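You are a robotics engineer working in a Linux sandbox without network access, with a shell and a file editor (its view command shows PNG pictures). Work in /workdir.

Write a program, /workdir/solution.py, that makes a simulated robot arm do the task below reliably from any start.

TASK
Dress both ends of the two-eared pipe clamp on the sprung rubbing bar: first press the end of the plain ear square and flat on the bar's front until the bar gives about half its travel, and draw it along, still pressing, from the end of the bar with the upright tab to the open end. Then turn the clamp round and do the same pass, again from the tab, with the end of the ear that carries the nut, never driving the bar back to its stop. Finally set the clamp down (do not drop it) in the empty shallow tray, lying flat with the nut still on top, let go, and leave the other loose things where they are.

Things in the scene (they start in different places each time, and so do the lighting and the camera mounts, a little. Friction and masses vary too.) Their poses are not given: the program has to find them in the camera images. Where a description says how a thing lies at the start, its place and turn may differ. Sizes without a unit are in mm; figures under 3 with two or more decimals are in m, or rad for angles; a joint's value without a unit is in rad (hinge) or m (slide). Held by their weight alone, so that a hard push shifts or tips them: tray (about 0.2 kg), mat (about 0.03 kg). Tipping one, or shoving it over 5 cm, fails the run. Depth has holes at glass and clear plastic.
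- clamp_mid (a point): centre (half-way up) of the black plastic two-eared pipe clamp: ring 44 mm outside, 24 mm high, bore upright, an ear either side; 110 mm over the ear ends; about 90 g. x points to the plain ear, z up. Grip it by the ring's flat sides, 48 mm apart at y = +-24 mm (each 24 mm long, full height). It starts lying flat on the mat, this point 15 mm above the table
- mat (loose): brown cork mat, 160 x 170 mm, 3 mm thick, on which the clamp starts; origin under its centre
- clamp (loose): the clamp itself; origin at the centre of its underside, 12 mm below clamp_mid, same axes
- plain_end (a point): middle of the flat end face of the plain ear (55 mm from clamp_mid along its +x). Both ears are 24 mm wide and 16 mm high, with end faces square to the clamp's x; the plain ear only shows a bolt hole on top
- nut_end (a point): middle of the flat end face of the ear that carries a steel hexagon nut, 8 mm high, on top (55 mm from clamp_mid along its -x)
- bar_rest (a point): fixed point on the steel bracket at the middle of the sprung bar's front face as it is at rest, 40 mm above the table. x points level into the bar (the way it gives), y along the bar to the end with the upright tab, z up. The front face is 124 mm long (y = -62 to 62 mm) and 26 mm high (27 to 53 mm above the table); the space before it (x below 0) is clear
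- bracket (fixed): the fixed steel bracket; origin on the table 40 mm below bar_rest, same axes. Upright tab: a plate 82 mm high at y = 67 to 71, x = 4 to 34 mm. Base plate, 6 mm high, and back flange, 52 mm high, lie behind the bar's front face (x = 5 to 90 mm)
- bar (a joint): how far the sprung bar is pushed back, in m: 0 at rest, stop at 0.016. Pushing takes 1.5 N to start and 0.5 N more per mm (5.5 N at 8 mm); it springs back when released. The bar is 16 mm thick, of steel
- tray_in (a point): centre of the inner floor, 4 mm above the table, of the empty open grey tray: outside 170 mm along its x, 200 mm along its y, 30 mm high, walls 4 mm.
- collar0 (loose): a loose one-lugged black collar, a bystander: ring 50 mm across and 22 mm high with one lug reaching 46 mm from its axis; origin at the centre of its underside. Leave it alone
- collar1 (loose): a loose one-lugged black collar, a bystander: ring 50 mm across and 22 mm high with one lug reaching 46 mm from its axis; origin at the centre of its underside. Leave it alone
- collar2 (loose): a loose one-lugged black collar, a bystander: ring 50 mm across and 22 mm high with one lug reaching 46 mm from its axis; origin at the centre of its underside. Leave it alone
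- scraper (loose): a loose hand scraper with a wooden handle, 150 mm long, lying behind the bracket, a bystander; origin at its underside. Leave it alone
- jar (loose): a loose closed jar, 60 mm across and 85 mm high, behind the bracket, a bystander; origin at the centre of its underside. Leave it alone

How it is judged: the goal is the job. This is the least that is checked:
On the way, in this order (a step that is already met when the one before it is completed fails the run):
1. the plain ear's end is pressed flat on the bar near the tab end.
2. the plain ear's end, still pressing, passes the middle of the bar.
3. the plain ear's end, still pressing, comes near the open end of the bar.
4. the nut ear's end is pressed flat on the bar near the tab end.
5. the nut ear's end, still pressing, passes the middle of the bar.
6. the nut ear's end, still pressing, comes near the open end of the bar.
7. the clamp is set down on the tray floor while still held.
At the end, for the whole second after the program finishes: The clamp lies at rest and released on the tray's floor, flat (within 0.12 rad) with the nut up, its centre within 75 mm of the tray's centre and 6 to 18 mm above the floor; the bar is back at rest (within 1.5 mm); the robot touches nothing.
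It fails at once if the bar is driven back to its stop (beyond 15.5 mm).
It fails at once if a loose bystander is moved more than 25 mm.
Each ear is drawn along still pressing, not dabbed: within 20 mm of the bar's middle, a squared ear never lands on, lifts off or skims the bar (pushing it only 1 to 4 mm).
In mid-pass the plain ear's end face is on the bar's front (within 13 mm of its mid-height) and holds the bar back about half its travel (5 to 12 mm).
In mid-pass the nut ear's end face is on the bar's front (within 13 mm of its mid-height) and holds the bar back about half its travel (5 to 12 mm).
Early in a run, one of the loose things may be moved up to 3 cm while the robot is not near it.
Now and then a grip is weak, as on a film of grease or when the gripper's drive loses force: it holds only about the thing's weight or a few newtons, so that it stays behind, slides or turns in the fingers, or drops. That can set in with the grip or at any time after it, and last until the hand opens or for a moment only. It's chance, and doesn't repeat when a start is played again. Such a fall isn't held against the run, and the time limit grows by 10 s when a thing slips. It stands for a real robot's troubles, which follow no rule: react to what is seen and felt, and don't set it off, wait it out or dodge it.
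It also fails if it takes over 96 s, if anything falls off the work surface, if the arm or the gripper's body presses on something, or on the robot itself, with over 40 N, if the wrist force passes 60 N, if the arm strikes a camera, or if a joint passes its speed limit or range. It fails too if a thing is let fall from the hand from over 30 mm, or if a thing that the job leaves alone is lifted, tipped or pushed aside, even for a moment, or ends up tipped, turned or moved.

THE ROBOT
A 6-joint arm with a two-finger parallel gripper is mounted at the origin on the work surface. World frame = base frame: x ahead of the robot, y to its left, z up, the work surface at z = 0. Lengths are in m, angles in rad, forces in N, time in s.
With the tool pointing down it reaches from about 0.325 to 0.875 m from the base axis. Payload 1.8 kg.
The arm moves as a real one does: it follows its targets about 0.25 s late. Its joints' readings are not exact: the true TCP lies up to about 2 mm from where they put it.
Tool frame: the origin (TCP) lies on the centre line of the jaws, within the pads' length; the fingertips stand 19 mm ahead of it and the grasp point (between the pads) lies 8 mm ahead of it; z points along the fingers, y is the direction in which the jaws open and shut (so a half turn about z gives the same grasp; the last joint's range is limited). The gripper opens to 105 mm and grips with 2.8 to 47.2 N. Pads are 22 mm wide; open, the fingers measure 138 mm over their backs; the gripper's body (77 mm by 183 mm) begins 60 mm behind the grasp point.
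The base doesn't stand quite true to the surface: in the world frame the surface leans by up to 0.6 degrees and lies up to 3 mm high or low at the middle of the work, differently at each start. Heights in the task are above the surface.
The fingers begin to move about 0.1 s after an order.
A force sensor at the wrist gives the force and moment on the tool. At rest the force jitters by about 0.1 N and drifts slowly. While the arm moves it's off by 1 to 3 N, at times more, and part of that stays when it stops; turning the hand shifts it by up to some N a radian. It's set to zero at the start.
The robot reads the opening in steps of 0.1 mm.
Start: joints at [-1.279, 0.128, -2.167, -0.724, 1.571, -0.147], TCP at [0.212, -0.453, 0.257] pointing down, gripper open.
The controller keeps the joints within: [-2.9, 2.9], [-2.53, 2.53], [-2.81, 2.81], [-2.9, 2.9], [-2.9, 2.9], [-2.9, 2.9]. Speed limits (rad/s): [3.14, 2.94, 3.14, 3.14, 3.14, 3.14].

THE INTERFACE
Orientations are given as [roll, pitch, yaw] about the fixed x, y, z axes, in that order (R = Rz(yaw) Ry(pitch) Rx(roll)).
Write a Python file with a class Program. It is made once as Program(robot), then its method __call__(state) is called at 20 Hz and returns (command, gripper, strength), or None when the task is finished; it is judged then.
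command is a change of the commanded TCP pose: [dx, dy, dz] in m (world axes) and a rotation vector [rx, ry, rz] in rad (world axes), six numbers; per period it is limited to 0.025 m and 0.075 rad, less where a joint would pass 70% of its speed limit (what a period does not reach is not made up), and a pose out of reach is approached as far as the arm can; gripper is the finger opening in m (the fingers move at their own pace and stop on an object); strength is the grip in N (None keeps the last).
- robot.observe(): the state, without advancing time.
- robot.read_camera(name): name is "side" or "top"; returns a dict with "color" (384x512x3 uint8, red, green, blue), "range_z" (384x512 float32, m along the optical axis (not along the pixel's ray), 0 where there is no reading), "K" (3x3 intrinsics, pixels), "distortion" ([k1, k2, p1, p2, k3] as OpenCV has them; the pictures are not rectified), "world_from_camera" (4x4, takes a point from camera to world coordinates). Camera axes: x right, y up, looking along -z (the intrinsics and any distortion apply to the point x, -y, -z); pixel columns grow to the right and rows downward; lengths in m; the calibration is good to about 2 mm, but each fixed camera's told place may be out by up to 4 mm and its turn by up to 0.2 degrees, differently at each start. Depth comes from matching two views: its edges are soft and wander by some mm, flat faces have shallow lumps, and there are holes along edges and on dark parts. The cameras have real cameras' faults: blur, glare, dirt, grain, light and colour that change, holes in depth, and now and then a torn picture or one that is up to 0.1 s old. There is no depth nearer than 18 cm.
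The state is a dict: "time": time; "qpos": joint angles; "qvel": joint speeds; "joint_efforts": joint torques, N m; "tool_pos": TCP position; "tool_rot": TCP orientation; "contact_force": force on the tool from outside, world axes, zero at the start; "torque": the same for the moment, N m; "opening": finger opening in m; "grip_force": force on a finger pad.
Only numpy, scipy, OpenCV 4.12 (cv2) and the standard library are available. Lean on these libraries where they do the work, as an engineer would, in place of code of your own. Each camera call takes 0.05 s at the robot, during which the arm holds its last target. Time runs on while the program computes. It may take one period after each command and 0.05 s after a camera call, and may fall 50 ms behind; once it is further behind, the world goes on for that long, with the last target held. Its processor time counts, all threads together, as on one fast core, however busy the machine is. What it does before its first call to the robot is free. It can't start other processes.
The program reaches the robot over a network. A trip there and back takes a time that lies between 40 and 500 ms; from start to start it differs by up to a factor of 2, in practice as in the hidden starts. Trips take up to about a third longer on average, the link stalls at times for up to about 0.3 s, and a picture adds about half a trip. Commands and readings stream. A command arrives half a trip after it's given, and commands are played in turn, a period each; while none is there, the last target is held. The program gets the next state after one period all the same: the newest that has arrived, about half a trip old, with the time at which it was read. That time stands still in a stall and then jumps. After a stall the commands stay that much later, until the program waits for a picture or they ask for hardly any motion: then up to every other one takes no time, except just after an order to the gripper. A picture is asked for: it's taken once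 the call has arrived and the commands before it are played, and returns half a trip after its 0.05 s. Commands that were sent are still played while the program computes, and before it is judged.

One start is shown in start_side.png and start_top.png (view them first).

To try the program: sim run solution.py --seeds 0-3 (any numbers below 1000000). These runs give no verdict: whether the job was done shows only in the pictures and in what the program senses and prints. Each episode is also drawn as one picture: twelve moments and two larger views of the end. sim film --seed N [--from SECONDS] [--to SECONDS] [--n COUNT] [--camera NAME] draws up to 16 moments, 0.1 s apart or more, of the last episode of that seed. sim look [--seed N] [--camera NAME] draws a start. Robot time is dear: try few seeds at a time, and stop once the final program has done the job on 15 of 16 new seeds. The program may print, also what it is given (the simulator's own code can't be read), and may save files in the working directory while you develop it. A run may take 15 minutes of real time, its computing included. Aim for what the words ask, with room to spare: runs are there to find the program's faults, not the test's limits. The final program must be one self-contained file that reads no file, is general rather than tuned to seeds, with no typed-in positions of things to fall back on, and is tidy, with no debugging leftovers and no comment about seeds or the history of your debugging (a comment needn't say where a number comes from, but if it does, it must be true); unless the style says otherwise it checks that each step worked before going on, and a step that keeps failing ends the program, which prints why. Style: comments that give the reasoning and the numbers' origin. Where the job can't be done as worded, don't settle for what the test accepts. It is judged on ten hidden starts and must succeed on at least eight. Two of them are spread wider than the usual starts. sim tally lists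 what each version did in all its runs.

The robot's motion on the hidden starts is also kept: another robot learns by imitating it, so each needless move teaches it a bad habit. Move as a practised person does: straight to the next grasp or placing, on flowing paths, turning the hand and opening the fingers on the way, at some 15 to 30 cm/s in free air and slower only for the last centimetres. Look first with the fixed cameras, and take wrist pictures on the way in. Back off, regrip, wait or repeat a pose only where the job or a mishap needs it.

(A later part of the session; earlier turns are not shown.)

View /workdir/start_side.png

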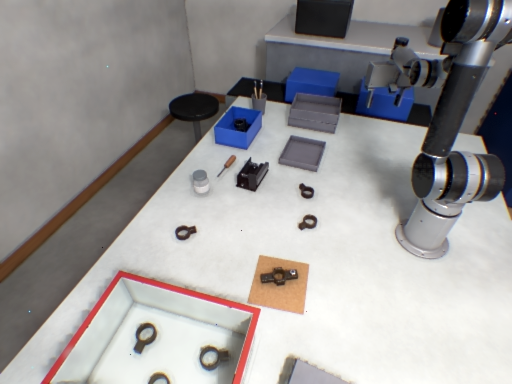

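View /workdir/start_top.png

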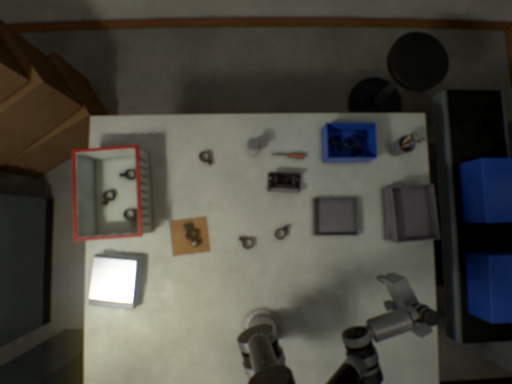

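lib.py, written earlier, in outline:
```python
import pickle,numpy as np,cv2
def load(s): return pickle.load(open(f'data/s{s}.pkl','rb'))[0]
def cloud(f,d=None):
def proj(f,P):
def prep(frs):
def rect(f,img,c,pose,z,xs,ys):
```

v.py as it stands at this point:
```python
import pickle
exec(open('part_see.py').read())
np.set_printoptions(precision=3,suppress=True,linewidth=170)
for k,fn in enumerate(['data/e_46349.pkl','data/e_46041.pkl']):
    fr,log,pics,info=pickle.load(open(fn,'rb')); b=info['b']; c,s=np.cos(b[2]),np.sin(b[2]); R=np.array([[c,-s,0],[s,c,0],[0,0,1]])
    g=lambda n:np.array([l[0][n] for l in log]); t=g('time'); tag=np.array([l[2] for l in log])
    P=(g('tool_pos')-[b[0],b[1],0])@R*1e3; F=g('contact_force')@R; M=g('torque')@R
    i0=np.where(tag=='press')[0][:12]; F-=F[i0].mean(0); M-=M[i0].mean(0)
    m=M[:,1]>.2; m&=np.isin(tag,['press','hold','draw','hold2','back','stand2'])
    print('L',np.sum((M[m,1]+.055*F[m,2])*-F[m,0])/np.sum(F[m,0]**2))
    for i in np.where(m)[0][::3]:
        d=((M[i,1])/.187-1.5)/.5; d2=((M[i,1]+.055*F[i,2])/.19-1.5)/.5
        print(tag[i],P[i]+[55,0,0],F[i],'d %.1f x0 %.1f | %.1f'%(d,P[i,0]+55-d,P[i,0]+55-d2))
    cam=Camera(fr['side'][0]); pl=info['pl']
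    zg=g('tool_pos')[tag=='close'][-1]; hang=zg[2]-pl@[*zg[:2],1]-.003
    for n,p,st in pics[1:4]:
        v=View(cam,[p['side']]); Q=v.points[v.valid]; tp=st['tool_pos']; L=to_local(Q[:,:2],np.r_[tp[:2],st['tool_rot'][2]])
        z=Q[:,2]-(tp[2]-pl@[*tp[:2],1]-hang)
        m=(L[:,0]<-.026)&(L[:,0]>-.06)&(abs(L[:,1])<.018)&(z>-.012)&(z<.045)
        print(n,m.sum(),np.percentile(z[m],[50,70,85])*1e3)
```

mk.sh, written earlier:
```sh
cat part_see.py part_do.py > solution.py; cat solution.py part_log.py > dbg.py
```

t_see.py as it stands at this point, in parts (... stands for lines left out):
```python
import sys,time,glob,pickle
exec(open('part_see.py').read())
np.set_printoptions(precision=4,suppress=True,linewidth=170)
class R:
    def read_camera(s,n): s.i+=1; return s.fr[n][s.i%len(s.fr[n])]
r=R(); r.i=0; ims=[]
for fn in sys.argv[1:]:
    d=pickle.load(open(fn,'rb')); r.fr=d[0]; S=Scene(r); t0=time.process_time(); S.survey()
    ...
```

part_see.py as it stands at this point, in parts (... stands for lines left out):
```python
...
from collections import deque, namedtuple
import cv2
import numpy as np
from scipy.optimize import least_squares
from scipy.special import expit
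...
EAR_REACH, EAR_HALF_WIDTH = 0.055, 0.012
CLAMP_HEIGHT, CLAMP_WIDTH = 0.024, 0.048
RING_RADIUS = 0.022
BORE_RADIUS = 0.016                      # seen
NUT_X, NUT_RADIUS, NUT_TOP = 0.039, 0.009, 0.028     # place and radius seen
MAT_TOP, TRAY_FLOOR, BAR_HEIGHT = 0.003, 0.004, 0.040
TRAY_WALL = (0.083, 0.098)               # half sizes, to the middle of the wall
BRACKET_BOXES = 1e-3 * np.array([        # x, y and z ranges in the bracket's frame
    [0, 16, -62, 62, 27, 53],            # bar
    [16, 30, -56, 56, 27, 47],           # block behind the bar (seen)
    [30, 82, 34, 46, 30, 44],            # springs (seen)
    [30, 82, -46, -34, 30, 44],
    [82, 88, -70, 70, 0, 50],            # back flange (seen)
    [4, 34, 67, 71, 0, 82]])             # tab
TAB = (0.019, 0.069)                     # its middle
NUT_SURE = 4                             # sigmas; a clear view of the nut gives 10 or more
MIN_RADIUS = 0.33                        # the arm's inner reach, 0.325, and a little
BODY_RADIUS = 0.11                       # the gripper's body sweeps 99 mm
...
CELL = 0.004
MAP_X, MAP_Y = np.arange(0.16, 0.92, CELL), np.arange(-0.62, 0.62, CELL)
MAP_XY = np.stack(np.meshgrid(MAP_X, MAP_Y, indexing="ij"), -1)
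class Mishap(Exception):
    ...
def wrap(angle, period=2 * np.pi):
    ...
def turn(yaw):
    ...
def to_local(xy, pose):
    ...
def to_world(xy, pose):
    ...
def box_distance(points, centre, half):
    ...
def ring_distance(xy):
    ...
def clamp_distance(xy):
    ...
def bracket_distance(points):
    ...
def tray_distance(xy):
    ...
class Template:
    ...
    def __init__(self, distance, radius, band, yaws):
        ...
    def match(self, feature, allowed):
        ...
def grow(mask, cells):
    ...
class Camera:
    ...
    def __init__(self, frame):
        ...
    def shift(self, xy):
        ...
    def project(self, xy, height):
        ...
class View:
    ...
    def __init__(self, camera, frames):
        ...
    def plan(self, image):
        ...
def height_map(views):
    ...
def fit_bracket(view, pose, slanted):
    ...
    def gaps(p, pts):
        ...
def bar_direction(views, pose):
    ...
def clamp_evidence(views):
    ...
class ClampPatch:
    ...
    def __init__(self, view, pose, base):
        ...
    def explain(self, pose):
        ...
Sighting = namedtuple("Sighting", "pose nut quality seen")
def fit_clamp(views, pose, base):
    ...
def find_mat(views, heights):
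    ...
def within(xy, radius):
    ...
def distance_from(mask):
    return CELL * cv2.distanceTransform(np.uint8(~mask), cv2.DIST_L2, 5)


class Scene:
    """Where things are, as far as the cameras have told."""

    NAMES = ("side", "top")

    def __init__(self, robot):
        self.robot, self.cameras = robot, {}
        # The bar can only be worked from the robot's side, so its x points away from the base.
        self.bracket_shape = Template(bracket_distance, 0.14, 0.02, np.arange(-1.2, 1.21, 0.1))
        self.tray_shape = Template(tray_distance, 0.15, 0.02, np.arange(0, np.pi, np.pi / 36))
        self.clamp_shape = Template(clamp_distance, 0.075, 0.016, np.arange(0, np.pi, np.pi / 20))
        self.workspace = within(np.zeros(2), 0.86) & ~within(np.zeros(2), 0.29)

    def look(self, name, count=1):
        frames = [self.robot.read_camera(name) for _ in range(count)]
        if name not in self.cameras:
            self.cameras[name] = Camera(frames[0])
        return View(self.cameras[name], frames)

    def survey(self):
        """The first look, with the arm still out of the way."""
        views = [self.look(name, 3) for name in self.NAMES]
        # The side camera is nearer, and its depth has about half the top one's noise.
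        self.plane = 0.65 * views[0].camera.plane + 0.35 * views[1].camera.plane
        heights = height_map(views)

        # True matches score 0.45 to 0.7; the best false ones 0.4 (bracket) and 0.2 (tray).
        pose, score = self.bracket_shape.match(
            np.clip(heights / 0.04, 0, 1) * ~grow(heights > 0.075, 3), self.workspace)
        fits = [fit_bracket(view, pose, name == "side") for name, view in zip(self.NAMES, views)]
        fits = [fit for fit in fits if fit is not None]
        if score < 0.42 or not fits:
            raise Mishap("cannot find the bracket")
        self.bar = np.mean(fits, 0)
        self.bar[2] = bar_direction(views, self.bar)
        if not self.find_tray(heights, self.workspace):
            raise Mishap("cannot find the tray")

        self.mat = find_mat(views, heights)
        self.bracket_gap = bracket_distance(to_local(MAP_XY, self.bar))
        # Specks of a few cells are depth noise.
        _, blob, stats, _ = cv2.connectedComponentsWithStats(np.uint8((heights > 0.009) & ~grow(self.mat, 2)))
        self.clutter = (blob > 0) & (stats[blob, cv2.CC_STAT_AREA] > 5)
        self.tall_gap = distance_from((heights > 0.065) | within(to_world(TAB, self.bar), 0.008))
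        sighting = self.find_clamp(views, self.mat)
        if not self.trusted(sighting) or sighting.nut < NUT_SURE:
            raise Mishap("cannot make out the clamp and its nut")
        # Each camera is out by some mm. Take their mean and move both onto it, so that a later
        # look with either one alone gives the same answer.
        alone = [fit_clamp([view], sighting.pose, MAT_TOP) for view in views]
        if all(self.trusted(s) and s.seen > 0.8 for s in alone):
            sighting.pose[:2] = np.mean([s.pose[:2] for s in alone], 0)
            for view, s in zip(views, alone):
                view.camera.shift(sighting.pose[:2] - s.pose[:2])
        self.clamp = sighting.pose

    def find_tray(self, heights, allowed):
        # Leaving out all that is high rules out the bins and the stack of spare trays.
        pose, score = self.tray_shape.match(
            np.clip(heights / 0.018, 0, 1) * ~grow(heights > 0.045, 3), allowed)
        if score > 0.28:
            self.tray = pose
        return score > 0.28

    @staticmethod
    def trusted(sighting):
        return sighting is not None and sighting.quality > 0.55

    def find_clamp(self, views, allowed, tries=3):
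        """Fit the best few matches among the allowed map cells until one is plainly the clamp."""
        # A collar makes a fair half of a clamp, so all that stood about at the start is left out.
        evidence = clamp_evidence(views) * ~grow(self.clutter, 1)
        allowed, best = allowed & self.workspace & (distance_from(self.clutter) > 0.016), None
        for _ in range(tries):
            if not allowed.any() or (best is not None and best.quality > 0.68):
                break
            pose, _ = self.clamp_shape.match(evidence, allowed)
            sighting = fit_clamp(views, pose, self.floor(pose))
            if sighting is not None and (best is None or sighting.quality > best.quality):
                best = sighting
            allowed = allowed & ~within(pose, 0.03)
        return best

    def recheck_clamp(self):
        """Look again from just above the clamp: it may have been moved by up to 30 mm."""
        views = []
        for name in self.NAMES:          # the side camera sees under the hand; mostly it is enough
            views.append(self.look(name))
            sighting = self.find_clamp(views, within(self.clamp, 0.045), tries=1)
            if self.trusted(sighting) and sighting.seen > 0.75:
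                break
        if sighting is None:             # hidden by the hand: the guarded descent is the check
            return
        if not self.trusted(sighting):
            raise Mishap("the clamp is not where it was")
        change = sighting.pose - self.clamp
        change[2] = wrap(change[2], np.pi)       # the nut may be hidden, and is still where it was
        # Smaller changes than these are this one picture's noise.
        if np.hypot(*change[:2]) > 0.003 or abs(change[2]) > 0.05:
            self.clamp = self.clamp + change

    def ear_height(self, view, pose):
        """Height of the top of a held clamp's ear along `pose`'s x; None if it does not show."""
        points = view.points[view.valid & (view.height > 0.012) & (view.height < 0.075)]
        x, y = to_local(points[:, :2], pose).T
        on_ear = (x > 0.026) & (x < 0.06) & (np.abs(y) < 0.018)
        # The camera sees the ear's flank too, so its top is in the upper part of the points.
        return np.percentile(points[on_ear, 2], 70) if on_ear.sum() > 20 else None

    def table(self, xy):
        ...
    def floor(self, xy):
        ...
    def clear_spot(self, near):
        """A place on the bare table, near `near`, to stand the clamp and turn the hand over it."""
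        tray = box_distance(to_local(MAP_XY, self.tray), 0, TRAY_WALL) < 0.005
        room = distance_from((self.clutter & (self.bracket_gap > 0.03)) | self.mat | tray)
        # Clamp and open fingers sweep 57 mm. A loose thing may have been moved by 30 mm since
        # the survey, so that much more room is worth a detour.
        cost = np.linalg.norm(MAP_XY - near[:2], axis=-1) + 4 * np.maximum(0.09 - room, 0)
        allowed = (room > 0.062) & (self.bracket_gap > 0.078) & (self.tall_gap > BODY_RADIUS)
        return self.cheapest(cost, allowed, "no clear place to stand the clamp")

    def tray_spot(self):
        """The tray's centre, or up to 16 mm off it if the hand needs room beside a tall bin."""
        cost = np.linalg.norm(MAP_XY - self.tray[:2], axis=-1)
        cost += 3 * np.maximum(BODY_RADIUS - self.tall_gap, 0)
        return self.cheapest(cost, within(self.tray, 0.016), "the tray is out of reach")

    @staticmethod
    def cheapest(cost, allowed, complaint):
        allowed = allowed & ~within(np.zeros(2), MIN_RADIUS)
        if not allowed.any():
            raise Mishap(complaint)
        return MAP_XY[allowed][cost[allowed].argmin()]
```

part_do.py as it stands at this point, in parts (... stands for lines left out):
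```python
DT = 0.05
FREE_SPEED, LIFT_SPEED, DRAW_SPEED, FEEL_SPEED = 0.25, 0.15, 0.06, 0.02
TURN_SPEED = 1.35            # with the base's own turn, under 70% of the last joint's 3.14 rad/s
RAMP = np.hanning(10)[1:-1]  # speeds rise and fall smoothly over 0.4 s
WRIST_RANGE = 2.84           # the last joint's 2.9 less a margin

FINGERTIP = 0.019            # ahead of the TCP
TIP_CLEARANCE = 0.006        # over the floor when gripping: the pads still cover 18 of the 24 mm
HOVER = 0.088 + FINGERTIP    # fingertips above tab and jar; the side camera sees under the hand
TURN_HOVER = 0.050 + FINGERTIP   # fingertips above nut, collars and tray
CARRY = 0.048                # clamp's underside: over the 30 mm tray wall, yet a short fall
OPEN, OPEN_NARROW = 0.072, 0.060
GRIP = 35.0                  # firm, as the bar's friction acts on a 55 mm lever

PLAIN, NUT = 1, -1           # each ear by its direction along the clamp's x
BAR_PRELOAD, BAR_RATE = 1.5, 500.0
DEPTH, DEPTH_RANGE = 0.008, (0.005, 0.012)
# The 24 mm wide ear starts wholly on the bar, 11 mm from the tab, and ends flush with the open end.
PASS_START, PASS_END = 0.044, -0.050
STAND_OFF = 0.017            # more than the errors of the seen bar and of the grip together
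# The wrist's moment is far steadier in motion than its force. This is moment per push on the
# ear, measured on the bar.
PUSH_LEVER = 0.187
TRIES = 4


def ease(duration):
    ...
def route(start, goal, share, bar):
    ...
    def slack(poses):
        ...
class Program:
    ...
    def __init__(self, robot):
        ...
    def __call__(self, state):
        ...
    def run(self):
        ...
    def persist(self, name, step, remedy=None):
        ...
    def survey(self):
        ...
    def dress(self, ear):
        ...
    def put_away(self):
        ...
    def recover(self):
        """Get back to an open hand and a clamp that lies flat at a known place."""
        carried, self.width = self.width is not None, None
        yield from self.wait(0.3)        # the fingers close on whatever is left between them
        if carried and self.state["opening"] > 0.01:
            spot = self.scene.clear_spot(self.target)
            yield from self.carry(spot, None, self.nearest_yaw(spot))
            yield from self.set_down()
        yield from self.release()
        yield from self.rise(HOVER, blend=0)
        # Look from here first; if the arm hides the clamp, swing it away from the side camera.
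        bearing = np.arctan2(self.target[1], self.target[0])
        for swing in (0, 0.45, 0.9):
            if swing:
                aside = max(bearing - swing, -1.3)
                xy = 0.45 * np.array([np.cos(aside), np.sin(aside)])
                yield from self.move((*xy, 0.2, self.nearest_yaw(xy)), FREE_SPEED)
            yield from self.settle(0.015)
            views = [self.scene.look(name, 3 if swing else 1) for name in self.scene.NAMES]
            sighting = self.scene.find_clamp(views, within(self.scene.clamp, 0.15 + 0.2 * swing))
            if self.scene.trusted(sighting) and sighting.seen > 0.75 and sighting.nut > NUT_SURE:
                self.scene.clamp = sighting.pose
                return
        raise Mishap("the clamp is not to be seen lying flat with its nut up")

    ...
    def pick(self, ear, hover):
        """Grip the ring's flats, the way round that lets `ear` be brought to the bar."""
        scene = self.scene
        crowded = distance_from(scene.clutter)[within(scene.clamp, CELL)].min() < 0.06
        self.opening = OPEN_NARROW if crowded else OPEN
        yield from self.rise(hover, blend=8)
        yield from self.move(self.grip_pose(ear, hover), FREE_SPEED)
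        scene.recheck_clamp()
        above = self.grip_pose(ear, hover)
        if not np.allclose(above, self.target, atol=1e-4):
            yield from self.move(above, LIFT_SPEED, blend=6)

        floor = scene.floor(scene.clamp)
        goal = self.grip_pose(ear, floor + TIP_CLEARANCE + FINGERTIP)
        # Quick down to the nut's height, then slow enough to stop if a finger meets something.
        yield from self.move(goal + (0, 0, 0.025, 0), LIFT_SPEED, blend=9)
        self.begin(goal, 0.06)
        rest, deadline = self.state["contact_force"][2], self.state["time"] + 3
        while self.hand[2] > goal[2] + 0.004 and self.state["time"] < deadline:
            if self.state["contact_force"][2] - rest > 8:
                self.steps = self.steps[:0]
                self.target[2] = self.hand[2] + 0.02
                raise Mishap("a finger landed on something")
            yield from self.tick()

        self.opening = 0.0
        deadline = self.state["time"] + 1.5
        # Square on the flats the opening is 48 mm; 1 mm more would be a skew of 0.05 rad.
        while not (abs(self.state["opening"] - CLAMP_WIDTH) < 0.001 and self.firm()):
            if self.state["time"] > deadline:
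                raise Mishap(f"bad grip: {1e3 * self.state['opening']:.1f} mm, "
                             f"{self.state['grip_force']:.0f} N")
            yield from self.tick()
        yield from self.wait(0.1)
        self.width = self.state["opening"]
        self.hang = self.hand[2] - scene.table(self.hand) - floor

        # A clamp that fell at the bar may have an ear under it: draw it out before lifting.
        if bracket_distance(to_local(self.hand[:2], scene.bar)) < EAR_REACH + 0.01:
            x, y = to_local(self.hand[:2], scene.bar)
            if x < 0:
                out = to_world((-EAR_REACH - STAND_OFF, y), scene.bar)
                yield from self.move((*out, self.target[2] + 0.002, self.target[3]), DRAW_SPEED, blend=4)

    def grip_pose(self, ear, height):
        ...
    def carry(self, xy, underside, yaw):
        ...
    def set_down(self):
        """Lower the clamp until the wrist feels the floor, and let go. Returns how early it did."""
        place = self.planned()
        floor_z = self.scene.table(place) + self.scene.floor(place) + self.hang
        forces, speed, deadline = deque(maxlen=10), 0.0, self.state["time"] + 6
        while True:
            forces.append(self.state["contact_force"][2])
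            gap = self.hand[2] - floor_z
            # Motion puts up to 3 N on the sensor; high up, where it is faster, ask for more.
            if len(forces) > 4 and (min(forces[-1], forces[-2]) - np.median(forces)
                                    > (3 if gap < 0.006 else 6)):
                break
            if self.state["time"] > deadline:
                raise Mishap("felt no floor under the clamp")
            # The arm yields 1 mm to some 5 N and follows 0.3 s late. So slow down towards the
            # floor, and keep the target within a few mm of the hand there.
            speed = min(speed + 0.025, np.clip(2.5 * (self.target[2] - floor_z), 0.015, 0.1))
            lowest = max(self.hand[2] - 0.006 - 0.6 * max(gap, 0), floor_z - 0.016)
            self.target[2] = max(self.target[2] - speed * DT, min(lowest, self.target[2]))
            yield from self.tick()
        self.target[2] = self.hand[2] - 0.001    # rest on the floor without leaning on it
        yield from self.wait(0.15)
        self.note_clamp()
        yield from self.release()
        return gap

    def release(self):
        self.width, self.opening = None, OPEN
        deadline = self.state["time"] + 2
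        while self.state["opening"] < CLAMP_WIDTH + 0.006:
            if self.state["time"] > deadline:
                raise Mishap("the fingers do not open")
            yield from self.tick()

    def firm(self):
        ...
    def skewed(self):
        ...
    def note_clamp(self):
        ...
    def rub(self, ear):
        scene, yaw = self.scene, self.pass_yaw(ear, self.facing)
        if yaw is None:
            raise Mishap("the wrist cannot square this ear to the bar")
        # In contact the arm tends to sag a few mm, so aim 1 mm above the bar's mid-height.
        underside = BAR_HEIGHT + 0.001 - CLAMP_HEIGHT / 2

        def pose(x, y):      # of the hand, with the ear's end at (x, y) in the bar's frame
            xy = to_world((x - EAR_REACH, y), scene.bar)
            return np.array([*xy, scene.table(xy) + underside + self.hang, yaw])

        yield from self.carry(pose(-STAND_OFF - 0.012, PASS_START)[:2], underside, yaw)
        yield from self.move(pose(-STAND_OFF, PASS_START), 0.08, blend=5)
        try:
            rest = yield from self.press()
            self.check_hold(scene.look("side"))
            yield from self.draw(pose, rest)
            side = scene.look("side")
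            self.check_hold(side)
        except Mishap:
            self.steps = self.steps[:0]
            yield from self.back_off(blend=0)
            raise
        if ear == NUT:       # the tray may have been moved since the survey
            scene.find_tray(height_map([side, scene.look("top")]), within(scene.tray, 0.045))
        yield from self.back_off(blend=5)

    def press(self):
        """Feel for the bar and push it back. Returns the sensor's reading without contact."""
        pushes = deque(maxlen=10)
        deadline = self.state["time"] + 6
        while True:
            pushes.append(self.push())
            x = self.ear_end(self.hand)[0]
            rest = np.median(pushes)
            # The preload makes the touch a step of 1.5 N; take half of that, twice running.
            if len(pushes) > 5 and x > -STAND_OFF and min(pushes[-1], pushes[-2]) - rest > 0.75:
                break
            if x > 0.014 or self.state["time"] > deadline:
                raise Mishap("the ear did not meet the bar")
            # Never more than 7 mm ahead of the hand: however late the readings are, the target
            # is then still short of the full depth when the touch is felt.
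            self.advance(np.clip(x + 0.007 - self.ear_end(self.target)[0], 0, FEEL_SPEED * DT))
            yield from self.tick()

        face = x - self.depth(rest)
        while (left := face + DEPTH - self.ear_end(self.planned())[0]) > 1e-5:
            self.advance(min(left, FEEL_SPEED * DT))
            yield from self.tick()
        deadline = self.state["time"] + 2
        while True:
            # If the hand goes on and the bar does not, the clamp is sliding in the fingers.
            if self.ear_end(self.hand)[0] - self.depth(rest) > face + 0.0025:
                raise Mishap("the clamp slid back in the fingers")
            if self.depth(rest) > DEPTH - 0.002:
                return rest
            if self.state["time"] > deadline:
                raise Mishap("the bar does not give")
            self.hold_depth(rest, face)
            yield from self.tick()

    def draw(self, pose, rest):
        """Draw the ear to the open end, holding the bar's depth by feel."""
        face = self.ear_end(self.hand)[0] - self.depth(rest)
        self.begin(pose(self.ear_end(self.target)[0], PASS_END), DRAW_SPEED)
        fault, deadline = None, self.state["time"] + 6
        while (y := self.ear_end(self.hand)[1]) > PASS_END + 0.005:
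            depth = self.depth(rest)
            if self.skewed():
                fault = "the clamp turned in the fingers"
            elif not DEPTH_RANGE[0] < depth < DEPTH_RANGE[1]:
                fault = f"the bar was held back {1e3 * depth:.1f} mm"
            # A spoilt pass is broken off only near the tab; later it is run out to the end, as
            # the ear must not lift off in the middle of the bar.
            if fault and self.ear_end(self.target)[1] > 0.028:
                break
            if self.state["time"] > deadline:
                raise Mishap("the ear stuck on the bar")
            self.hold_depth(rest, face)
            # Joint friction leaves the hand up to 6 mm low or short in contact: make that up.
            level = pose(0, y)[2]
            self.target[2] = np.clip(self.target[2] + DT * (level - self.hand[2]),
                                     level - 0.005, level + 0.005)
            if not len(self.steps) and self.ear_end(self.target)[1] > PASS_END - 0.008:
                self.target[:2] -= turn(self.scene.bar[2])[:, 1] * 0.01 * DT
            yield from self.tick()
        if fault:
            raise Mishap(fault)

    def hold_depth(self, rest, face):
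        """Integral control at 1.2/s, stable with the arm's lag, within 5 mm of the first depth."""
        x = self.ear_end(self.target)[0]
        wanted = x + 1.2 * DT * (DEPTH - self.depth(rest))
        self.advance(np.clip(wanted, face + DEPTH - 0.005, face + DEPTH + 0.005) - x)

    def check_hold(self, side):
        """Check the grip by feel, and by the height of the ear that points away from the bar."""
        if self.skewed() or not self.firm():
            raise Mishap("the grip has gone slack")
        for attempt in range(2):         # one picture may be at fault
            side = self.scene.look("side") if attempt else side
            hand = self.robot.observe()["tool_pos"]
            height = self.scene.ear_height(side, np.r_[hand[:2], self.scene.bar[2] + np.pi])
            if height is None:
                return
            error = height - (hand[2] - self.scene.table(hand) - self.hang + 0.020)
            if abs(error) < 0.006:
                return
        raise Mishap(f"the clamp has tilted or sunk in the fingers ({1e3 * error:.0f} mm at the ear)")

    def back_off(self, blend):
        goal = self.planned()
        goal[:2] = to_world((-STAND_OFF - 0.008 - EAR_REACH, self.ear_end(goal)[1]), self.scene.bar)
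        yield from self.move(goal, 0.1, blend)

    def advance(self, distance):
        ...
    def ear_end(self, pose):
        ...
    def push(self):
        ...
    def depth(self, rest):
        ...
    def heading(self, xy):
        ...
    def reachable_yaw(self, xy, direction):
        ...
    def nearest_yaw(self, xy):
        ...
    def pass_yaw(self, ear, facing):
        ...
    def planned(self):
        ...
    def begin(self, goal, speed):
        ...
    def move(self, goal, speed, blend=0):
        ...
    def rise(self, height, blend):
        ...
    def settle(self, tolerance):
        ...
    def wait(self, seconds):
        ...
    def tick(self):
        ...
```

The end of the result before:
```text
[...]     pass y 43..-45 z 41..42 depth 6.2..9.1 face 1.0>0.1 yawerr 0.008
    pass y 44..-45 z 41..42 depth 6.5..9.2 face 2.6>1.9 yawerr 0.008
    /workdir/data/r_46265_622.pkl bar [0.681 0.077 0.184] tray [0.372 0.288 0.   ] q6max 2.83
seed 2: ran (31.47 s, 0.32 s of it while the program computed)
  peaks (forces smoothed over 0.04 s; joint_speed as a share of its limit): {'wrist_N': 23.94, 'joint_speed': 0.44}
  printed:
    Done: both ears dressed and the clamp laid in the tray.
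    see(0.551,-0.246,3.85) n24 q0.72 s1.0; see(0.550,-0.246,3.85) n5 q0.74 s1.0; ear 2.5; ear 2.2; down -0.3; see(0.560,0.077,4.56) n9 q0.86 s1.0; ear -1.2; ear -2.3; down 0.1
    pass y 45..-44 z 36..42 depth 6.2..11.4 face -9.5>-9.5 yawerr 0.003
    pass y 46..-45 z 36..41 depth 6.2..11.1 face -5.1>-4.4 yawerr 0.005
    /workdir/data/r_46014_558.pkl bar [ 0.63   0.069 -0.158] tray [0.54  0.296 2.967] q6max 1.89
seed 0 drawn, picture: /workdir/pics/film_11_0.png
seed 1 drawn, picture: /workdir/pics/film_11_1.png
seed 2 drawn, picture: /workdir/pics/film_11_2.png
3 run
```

```bash
cd /workdir; cat > pl.py <<'E'
from lib import *
import sys
for k,fn in enumerate(sys.argv[1:]):
    fr,log,pics,info,_=pickle.load(open(fn,'rb')); b=info['b']; c,s=np.cos(b[2]),np.sin(b[2]); R=np.array([[c,-s,0],[s,c,0],[0,0,1]])
    g=lambda n:np.array([l[0][n] for l in log]); t=g('time'); T=np.array([l[1] for l in log])
    P=(g('tool_pos')-[b[0],b[1],0])@R*1e3; Q=(T[:,:3]-[b[0],b[1],0])@R*1e3
    v=np.r_[0,np.linalg.norm(np.diff(P,axis=0),axis=1)/np.maximum(np.diff(t),.02)]
    plot(f'p{k}.png',t,[('F',g('contact_force')@R),('M',g('torque')@R),('x,y/3, cmd x',np.c_[np.clip(P[:,0]+55,-40,15),np.clip(P[:,1]/3,-40,20),np.clip(Q[:,0]+55,-40,15)]),('z',np.clip(np.c_[P[:,2],Q[:,2]],0,120)),('v, q6*50',np.c_[np.clip(v,0,350),g('qpos')[:,5]*50]),('open,grip',np.c_[g('opening')*1e3,g('grip_force')])],[l[2] for l in log],W=2000,Hh=230)
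E
python3 pl.py data/r_46784_718.pkl data/r_46014_558.pkl
```

View /workdir/p0.png

View /workdir/pics/film_11_0.png

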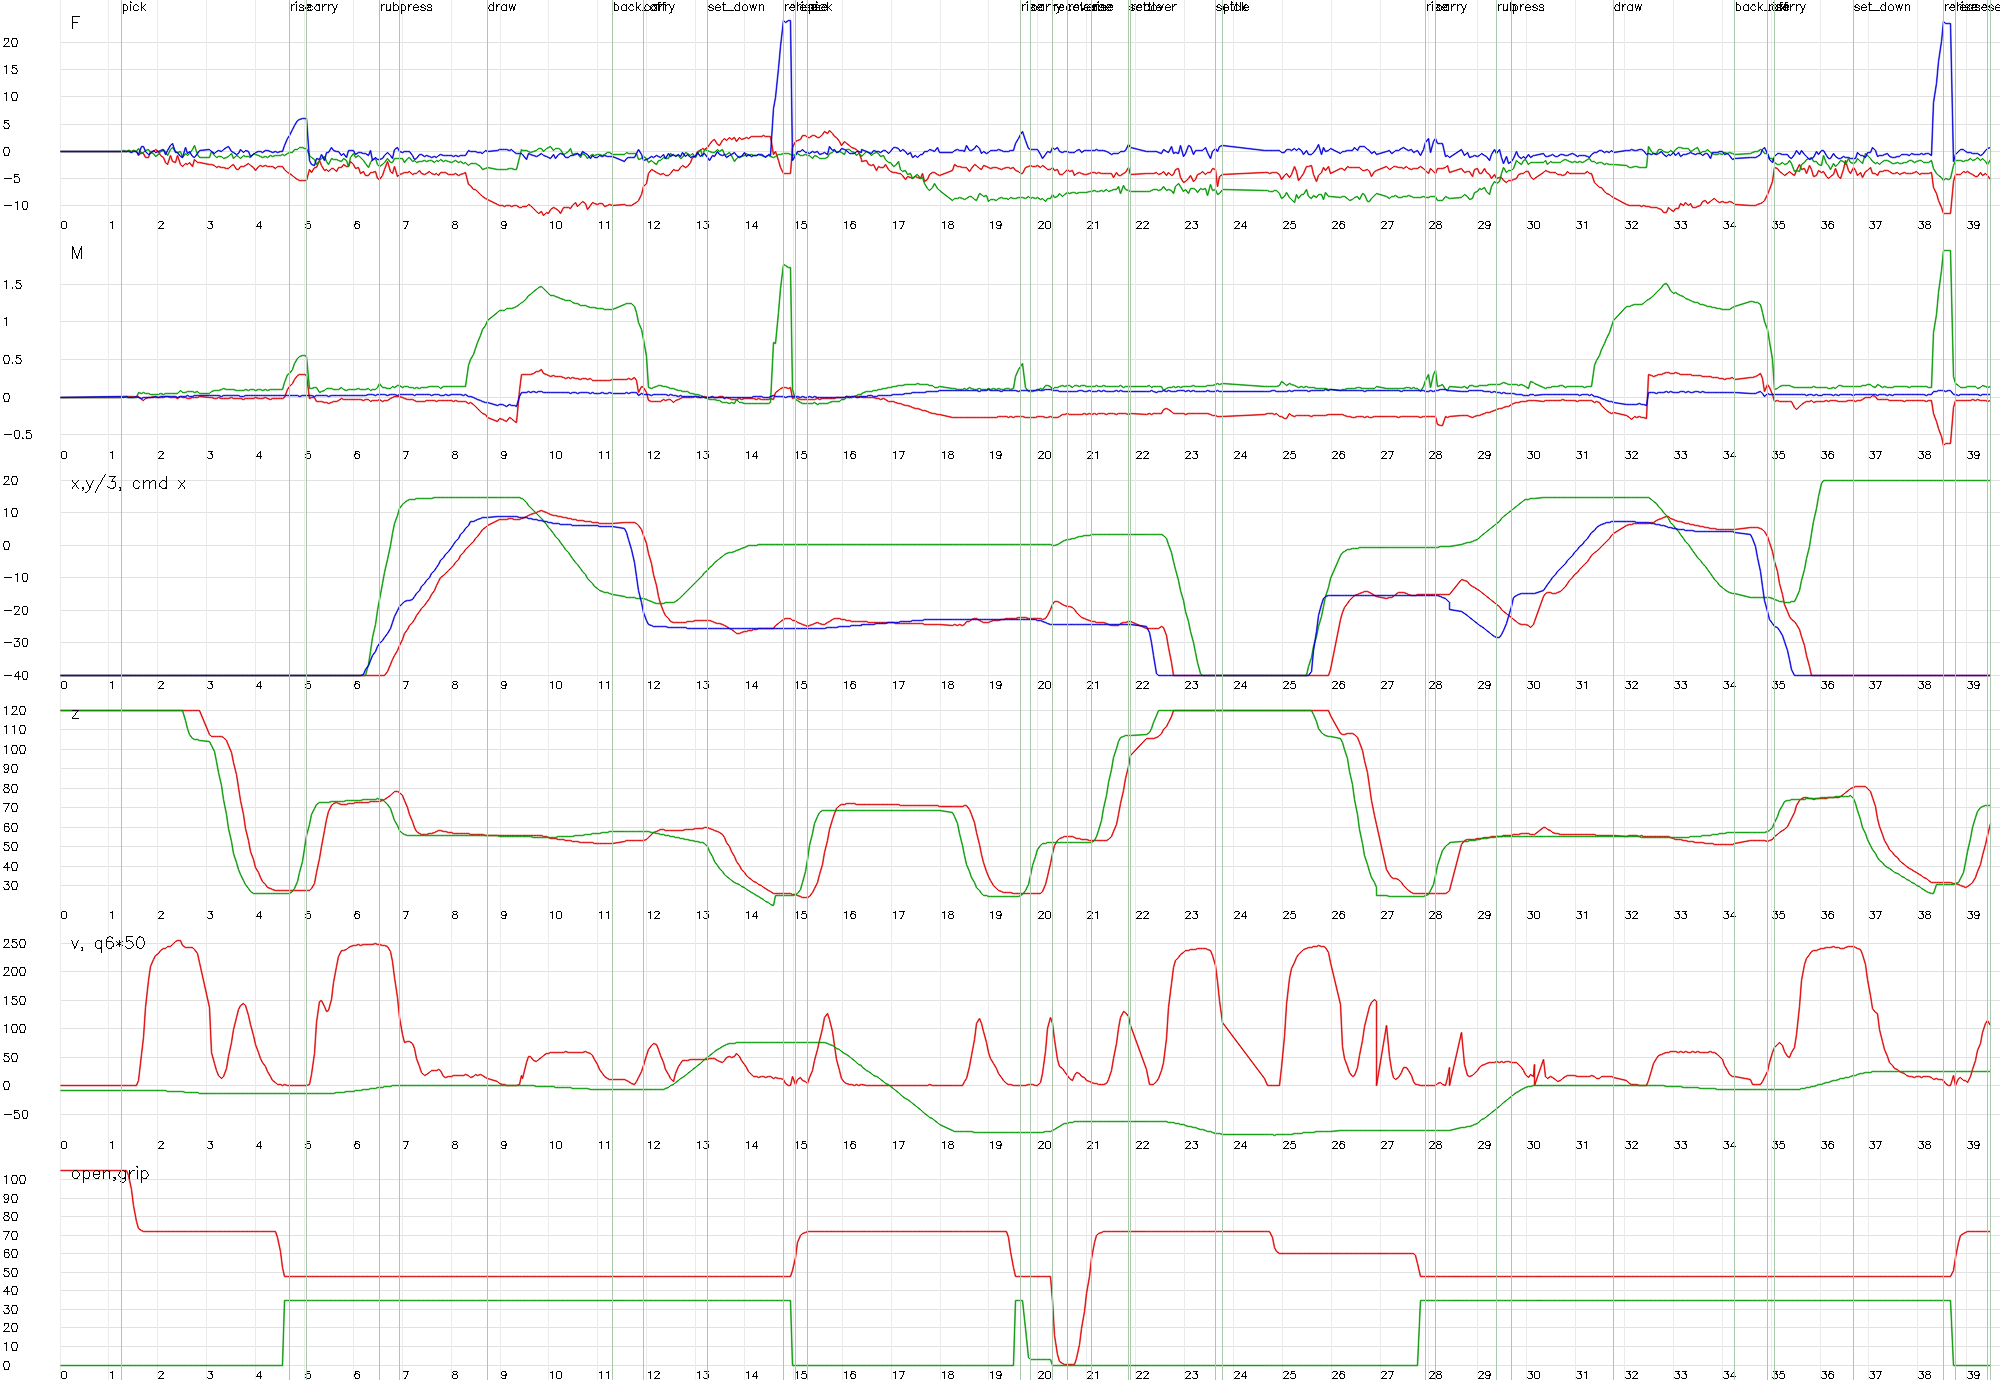

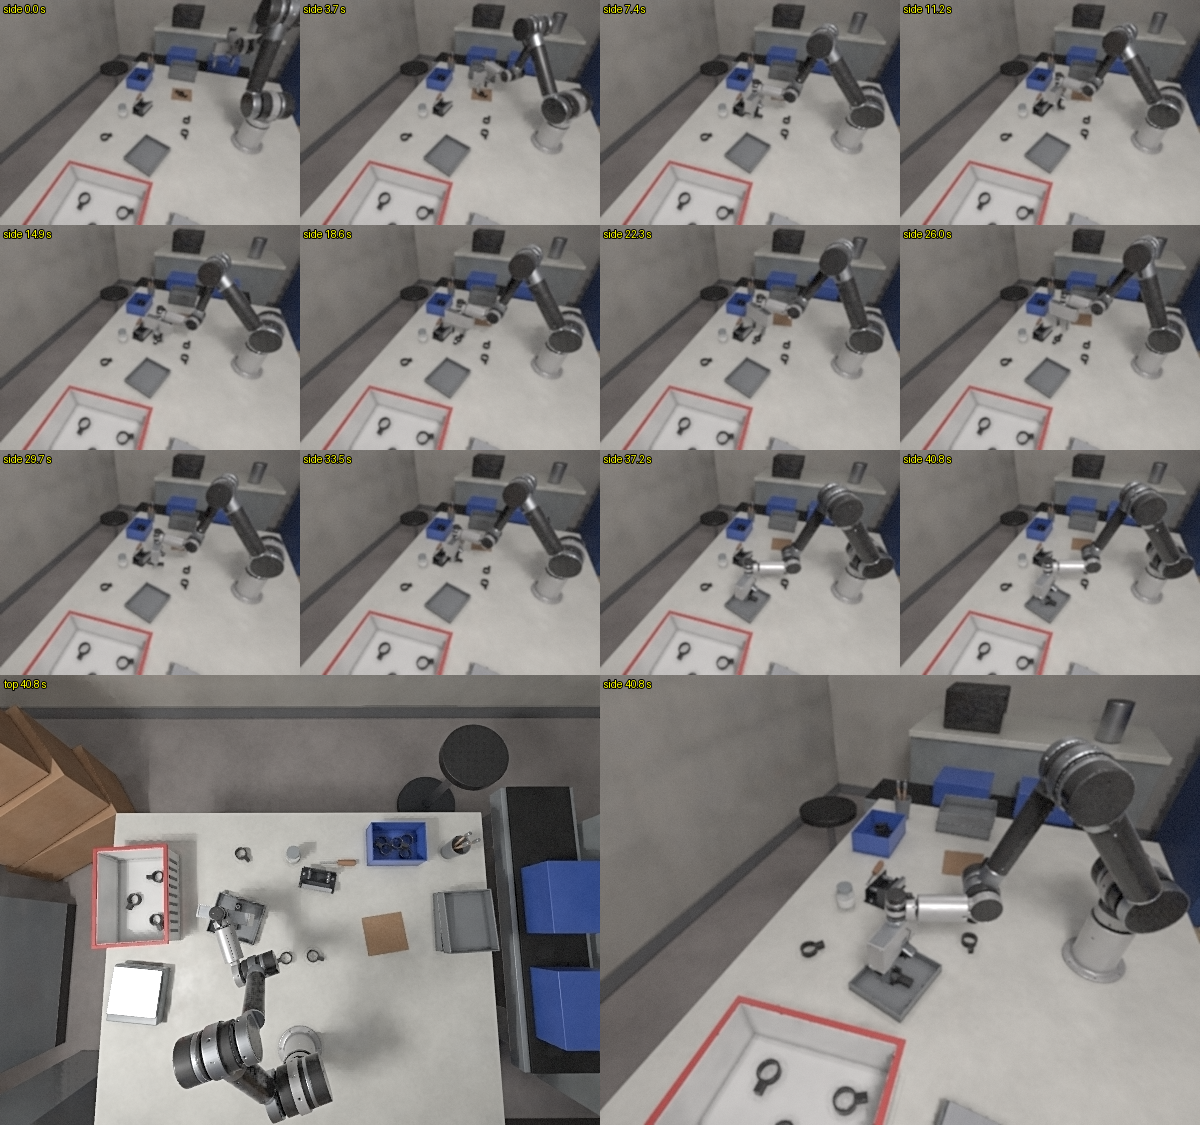

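```bash
cd /workdir; cat > v.py <<'E'
from lib import *
rows=[]
for fn in ['data/r_46784_718.pkl','data/r_46265_622.pkl','data/r_46014_558.pkl']:
    fr,log,pics,info,_=pickle.load(open(fn,'rb'))
    a=fr['top'][0]['color']; b=[p for p in pics if p[0]=='top'][-1][1]['color']
    rows.append(np.dstack([a[...,1],b[...,1],b[...,1]])[100:300,60:460])
    print([(p[0],round(p[2]['time'],1)) for p in pics])
im=np.vstack(rows).astype(float); cv2.imwrite('a.png',cv2.resize(255*(im/255)**.7,None,fx=2.5,fy=2.5))
E
python3 v.py
```

View /workdir/a.png

```text
[('side', 3.0), ('side', 8.9), ('side', 11.5), ('side', 18.2), ('side', 22.0), ('top', 22.2), ('side', 23.9), ('side', 24.0), ('side', 24.2), ('top', 24.3), ('top', 24.4), ('top', 24.6), ('side', 26.1), ('side', 32.0), ('side', 34.4), ('top', 34.5)]
[('side', 3.8), ('side', 10.6), ('side', 13.3), ('side', 19.9), ('side', 25.2), ('side', 27.8), ('top', 28.0)]
[('side', 3.3), ('side', 9.1), ('side', 11.3), ('side', 17.9), ('side', 23.2), ('side', 25.4), ('top', 25.6)]
[ WARN:0@0.226] global loadsave.cpp:1063 imwrite_ Unsupported depth image for selected encoder is fallbacked to CV_8U.
```

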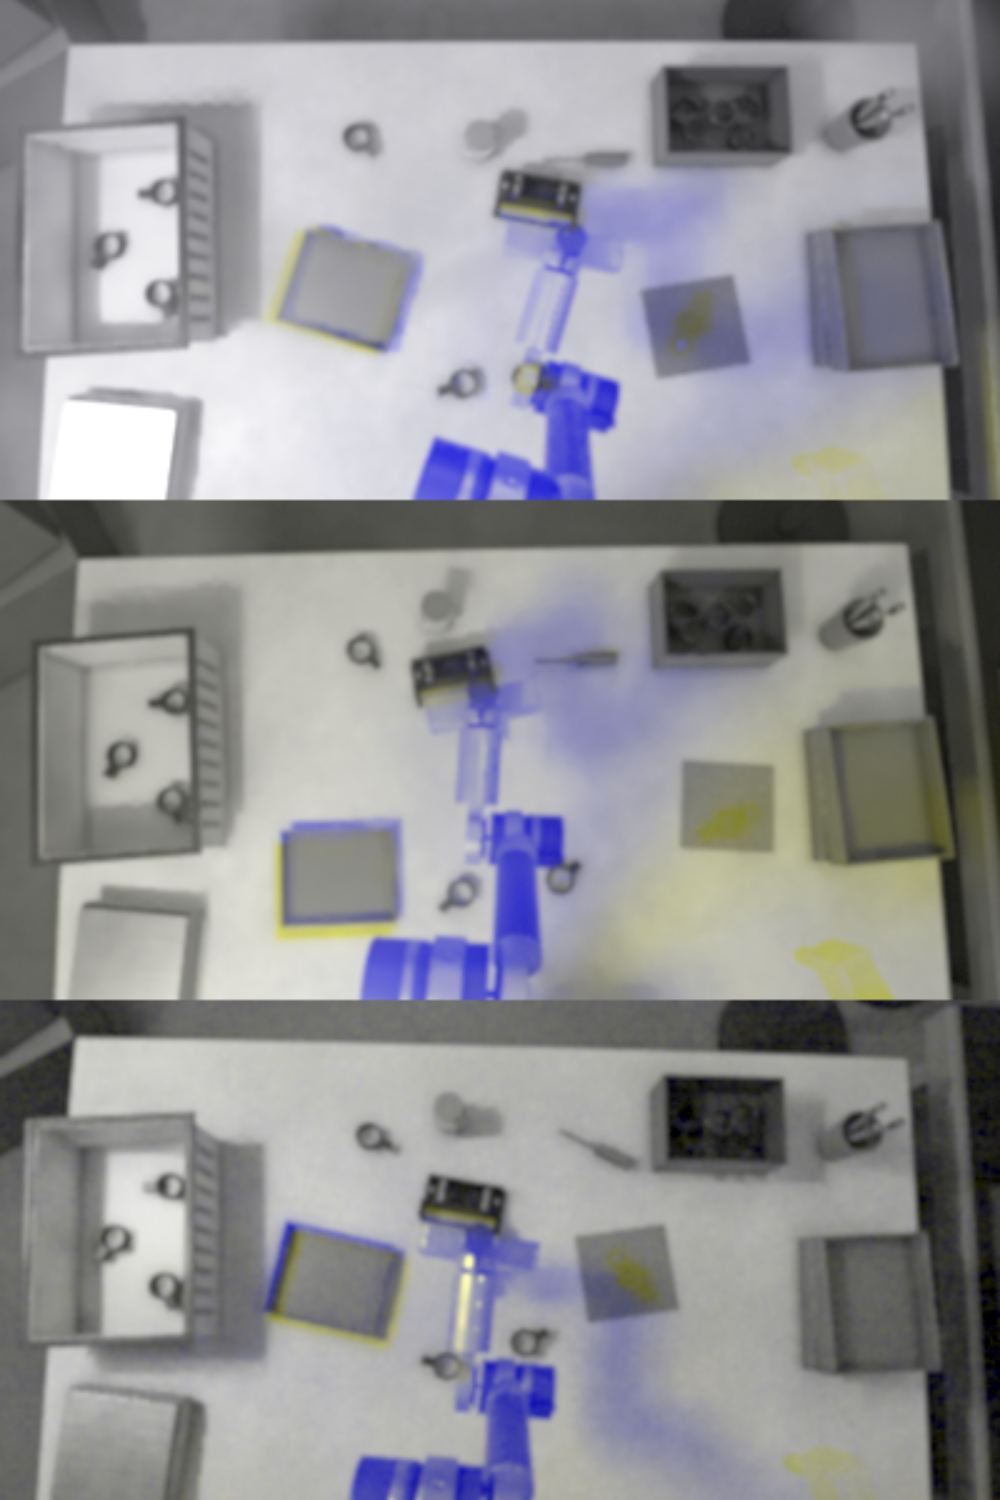

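```bash
cd /workdir; cat > ed.py <<'E'
def edit(fn,*pairs):
    s=open(fn).read()
    for a,b in pairs:
        assert s.count(a)==1,(s.count(a),a)
        s=s.replace(a,b)
    open(fn,'w').write(s)
E
python3 - <<'E'
from ed import edit
edit('part_see.py',
('''        # Specks of a few cells are depth noise.
        _, blob, stats, _ = cv2.connectedComponentsWithStats(np.uint8((heights > 0.009) & ~grow(self.mat, 2)))
''','''        # All else that stands on the table; specks of a few cells are depth noise.
        raised = (heights > 0.009) & ~grow(self.mat, 2) & (self.tray_gap() > 0.014)
        _, blob, stats, _ = cv2.connectedComponentsWithStats(np.uint8(raised))
'''),
('''    @staticmethod
    def trusted(''','''    def recheck_tray(self, views):
        """The tray may have been moved by up to 30 mm; if it is hidden now, keep the last sight."""
        self.find_tray(height_map(views), within(self.tray, 0.045))

    def tray_gap(self):
        """Map of the signed distance to the tray's wall, negative inside the tray."""
        return box_distance(to_local(MAP_XY, self.tray), 0, TRAY_WALL)

    def obstacles(self):
        return self.clutter | (np.abs(self.tray_gap()) < CELL)

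    @staticmethod
    def trusted('''),
('''        # A collar makes a fair half of a clamp, so all that stood about at the start is left out.
        evidence = clamp_evidence(views) * ~grow(self.clutter, 1)
        allowed, best = allowed & self.workspace & (distance_from(self.clutter) > 0.016), None
''','''        # A collar makes a fair half of a clamp, so all that is known to be something else is left out.
        others = distance_from(self.obstacles())
        evidence = clamp_evidence(views) * (others > CELL)
        allowed, best = allowed & self.workspace & (others > 0.016), None
'''),
('''        tray = box_distance(to_local(MAP_XY, self.tray), 0, TRAY_WALL) < 0.005
''','''        tray = self.tray_gap() < CELL
'''),
("np.hypot(*change[:2]) > 0.003 or","np.hypot(*change[:2]) > 0.005 or"),
('''    def ear_height(''','''    def refind_clamp(self, views, radius):
        """Find the clamp after a mishap, within `radius` of where it was last known to be."""
        self.recheck_tray(views)
        sighting = self.find_clamp(views, within(self.clamp, radius))
        if not self.trusted(sighting) or sighting.seen < 0.75:
            return False
        change = sighting.pose - self.clamp
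        change[2] = wrap(change[2], np.pi)
        if sighting.nut > 2 * NUT_SURE:
            self.clamp = sighting.pose
        elif np.hypot(*change[:2]) < 0.03 and abs(change[2]) < 0.5:
            self.clamp = self.clamp + change     # it has hardly moved, so nor has the nut
        else:
            return False
        return True

    def ear_height('''))
edit('part_do.py',
("PASS_START, PASS_END = 0.044, -0.050\nSTAND_OFF = 0.017 ","PASS_START, PASS_END = 0.042, -0.052\nSTAND_OFF = 0.020 "),
("# The 24 mm wide ear starts wholly on the bar, 11 mm from the tab, and ends flush with the open end.","# The 24 mm wide ear starts wholly on the bar, 13 mm from the tab, and stops at the open end."),
("GRIP = 35.0 ","GRIP = 32.0 "),
('''            sighting = self.scene.find_clamp(views, within(self.scene.clamp, 0.15 + 0.2 * swing))
            if self.scene.trusted(sighting) and sighting.seen > 0.75 and sighting.nut > NUT_SURE:
                self.scene.clamp = sighting.pose
                return
''','''            if self.scene.refind_clamp(views, 0.15 + 0.2 * swing):
                return
'''),
("distance_from(scene.clutter)[within(scene.clamp, CELL)].min() < 0.06","distance_from(scene.obstacles())[within(scene.clamp, CELL)].min() < 0.06"),
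('''            # floor, and keep the target within a few mm of the hand there.
            speed = min(speed + 0.025, np.clip(2.5 * (self.target[2] - floor_z), 0.015, 0.1))
            lowest = max(self.hand[2] - 0.006 - 0.6 * max(gap, 0), floor_z - 0.016)
''','''            # floor, creep beyond where it should be, and never let the target run far ahead.
            left = self.target[2] - floor_z
            speed = min(speed + 0.025, np.clip(2.5 * left, 0.02, 0.1) if left > 0 else 0.009)
            lowest = max(self.hand[2] - 0.006 - 0.45 * max(gap, 0), floor_z - 0.016)
'''),
('''        if ear == NUT:       # the tray may have been moved since the survey
            scene.find_tray(height_map([side, scene.look("top")]), within(scene.tray, 0.045))
''','''        if ear == NUT:       # the arm is at rest and out of the way of the tray
            scene.recheck_tray([side, scene.look("top")])
'''),
('''            pushes.append(self.push())
''','''            self.check_grip()
            pushes.append(self.push())
'''),
("a step of 1.5 N; take half of that, twice running.","a step of 1.5 N; ask for 1 N, twice running."),
("- rest > 0.75:","- rest > 1:"),
('''        deadline = self.state["time"] + 2
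        while True:
            # If the hand''','''        since = self.state["time"]
        while True:
            # If the hand'''),
('''            if self.state["time"] > deadline:
                raise Mishap("the bar does not give")
            self.hold_depth(rest, face)
''','''            if self.state["time"] > since + 2.5:
                raise Mishap("the bar does not give")
            if self.state["time"] > since + 0.5:     # by now it is not the arm's lag
                self.hold_depth(rest, face)
'''),
("> PASS_END + 0.005:","> PASS_END + 0.008:"),
('''    def check_hold(self, side):
        """Check the grip by feel, and by the height of the ear that points away from the bar."""
        if self.skewed() or not self.firm():
            raise Mishap("the grip has gone slack")
''','''    def check_grip(self):
        if self.skewed() or not self.firm():
            raise Mishap("the grip has gone slack")

    def check_level(self, side):
        """Tilting and sinking cannot be felt, but show in the ear that points away from the bar."""
'''),
('''            self.check_hold(scene.look("side"))
''','''            self.check_level(scene.look("side"))
            self.check_grip()
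'''),
("            self.check_hold(side)\n","            self.check_level(side)\n"),
("(-STAND_OFF - 0.008 - EAR_REACH,","(-STAND_OFF - 0.005 - EAR_REACH,"),
("pose(-STAND_OFF - 0.012, PASS_START)","pose(-STAND_OFF - 0.010, PASS_START)"),
("        if bracket_distance(to_local(self.hand[:2], scene.bar)) < EAR_REACH + 0.01:","        if bracket_distance(to_local(self.hand[:2], scene.bar)) < EAR_REACH + 0.012:"),
)
E
sh mk.sh; sim run dbg.py --seeds 5-9
```

```text
seed 5: ran (33.3 s, 0.23 s of it while the program computed)
  peaks (forces smoothed over 0.04 s; joint_speed as a share of its limit): {'wrist_N': 22.57, 'joint_speed': 0.44}
  printed:
    Done: both ears dressed and the clamp laid in the tray.
    see(0.316,0.311,5.35) n74 q0.82 s1.0; see(0.317,0.310,5.35) n29 q0.86 s1.0; ear -1.4; ear -2.4; down 0.5; see(0.511,-0.049,4.62) n9 q0.80 s1.0; ear -5.5; ear -5.0; down 0.0
    pass y 40..-43 z 40..42 depth 6.1..8.7 face 2.7>2.4 yawerr 0.007
    pass y 42..-43 z 40..42 depth 6.3..8.7 face -0.7>-1.5 yawerr 0.008
    /workdir/data/r_46174_600.pkl bar [ 0.59  -0.053 -0.078] tray [ 0.344 -0.3    2.967] q6max 1.73
seed 6: ran (43.04 s, 0.19 s of it while the program computed)
  peaks (forces smoothed over 0.04 s; joint_speed as a share of its limit): {'wrist_N': 15.73, 'joint_speed': 0.44}
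  printed:
    26.1 s, nut ear: the bar was held back 1.2 mm
    Done: both ears dressed and the clamp laid in the tray.
    see(0.473,0.304,1.49) n47 q0.68 s1.0; see(0.473,0.303,1.48) n37 q0.73 s1.0; ear 1.9; ear -0.1; down -0.3; see(0.529,-0.003,4.67) n14 q0.81 s1.0; ear 0.1; down 0.2; see(0.504,0.040,3.09) n17 q0.77 s1.0; see(0.504,0.040,3.08) n16 q0.73 s1.0; ear -1.2; ear -4.4; down -0.5
    pass y 41..-43 z 40..42 depth 6.2..11.1 face -0.9>-1.4 yawerr 0.002
    pass y 42..42 z 42..42 depth 6.4..7.7 face 2.9>2.6 yawerr 0.000
    pass y 42..-43 z 40..42 depth 6.4..11.1 face 0.3>-0.3 yawerr 0.011
    /workdir/data/r_49816_773.pkl bar [ 0.607 -0.004 -0.043] tray [ 0.456 -0.228  0.175] q6max 1.67
seed 7: ran (41.33 s, 0.3 s of it while the program computed)
  peaks (forces smoothed over 0.04 s; joint_speed as a share of its limit): {'wrist_N': 26.55, 'joint_speed': 0.45}
  printed:
    24.0 s, nut ear: the grip has gone slack
    Done: both ears dressed and the clamp laid in the tray.
    see(0.424,-0.440,-0.02) n30 q0.69 s1.0; see(0.427,-0.440,-0.01) n13 q0.68 s1.0; ear 1.1; ear 1.8; down 0.4; see(0.624,0.052,1.49) n2 q0.72 s0.9; down 4.2; see(0.623,0.055,3.03) n13 q0.63 s1.0; see(0.624,0.055,3.03) n16 q0.65 s1.0; ear -1.7; ear -1.2; down 0.3
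    pass y 42..-44 z 36..41 depth 6.2..10.3 face -2.6>-1.7 yawerr 0.001
    pass y 42..-42 z 36..41 depth 6.4..10.0 face -1.4>-0.9 yawerr 0.002
    /workdir/data/r_44430_731.pkl bar [ 0.707  0.074 -0.109] tray [0.496 0.236 2.967] q6max 1.65
seed 8: ran (34.71 s, 0.32 s of it while the program computed)
  peaks (forces smoothed over 0.04 s; joint_speed as a share of its limit): {'wrist_N': 22.08, 'joint_speed': 0.45}
  printed:
    Done: both ears dressed and the clamp laid in the tray.
    see(0.412,0.249,2.34) n52 q0.68 s1.0; see(0.412,0.249,2.34) n39 q0.69 s1.0; ear 0.3; ear 0.1; down -0.1; see(0.493,0.023,4.83) n18 q0.77 s1.0; ear -2.6; ear -3.8; down -0.5
    pass y 40..-44 z 41..42 depth 6.4..8.4 face -2.2>-1.9 yawerr 0.008
    pass y 42..-43 z 41..42 depth 6.1..8.6 face 3.0>3.0 yawerr 0.008
    /workdir/data/r_48776_617.pkl bar [0.573 0.035 0.114] tray [ 0.552 -0.408  2.967] q6max 1.95
seed 9: ran (27.42 s, 0.13 s of it while the program computed)
  peaks (forces smoothed over 0.04 s; joint_speed as a share of its limit): {'wrist_N': 19.61, 'joint_speed': 0.45}
  printed:
    Done: both ears dressed and the clamp laid in the tray.
    see(0.428,0.341,5.43) n58 q0.77 s1.0; see(0.430,0.338,5.44) n25 q0.86 s1.0; ear -0.7; ear -0.4; ear -1.6; ear -1.5; down 1.1
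    pass y 41..-43 z 41..42 depth 6.5..9.7 face -0.8>-2.1 yawerr 0.009
    pass y 42..-44 z 41..42 depth 6.1..9.7 face -4.3>-6.3 yawerr 0.008
    /workdir/data/r_46884_482.pkl bar [ 0.712 -0.09   0.128] tray [ 0.4  -0.32  2.88] q6max 2.82
seed 5 drawn, picture: /workdir/pics/film_16_5.png
seed 6 drawn, picture: /workdir/pics/film_16_6.png
seed 7 drawn, picture: /workdir/pics/film_16_7.png
seed 8 drawn, picture: /workdir/pics/film_16_8.png
seed 9 drawn, picture: /workdir/pics/film_16_9.png
5 run
```

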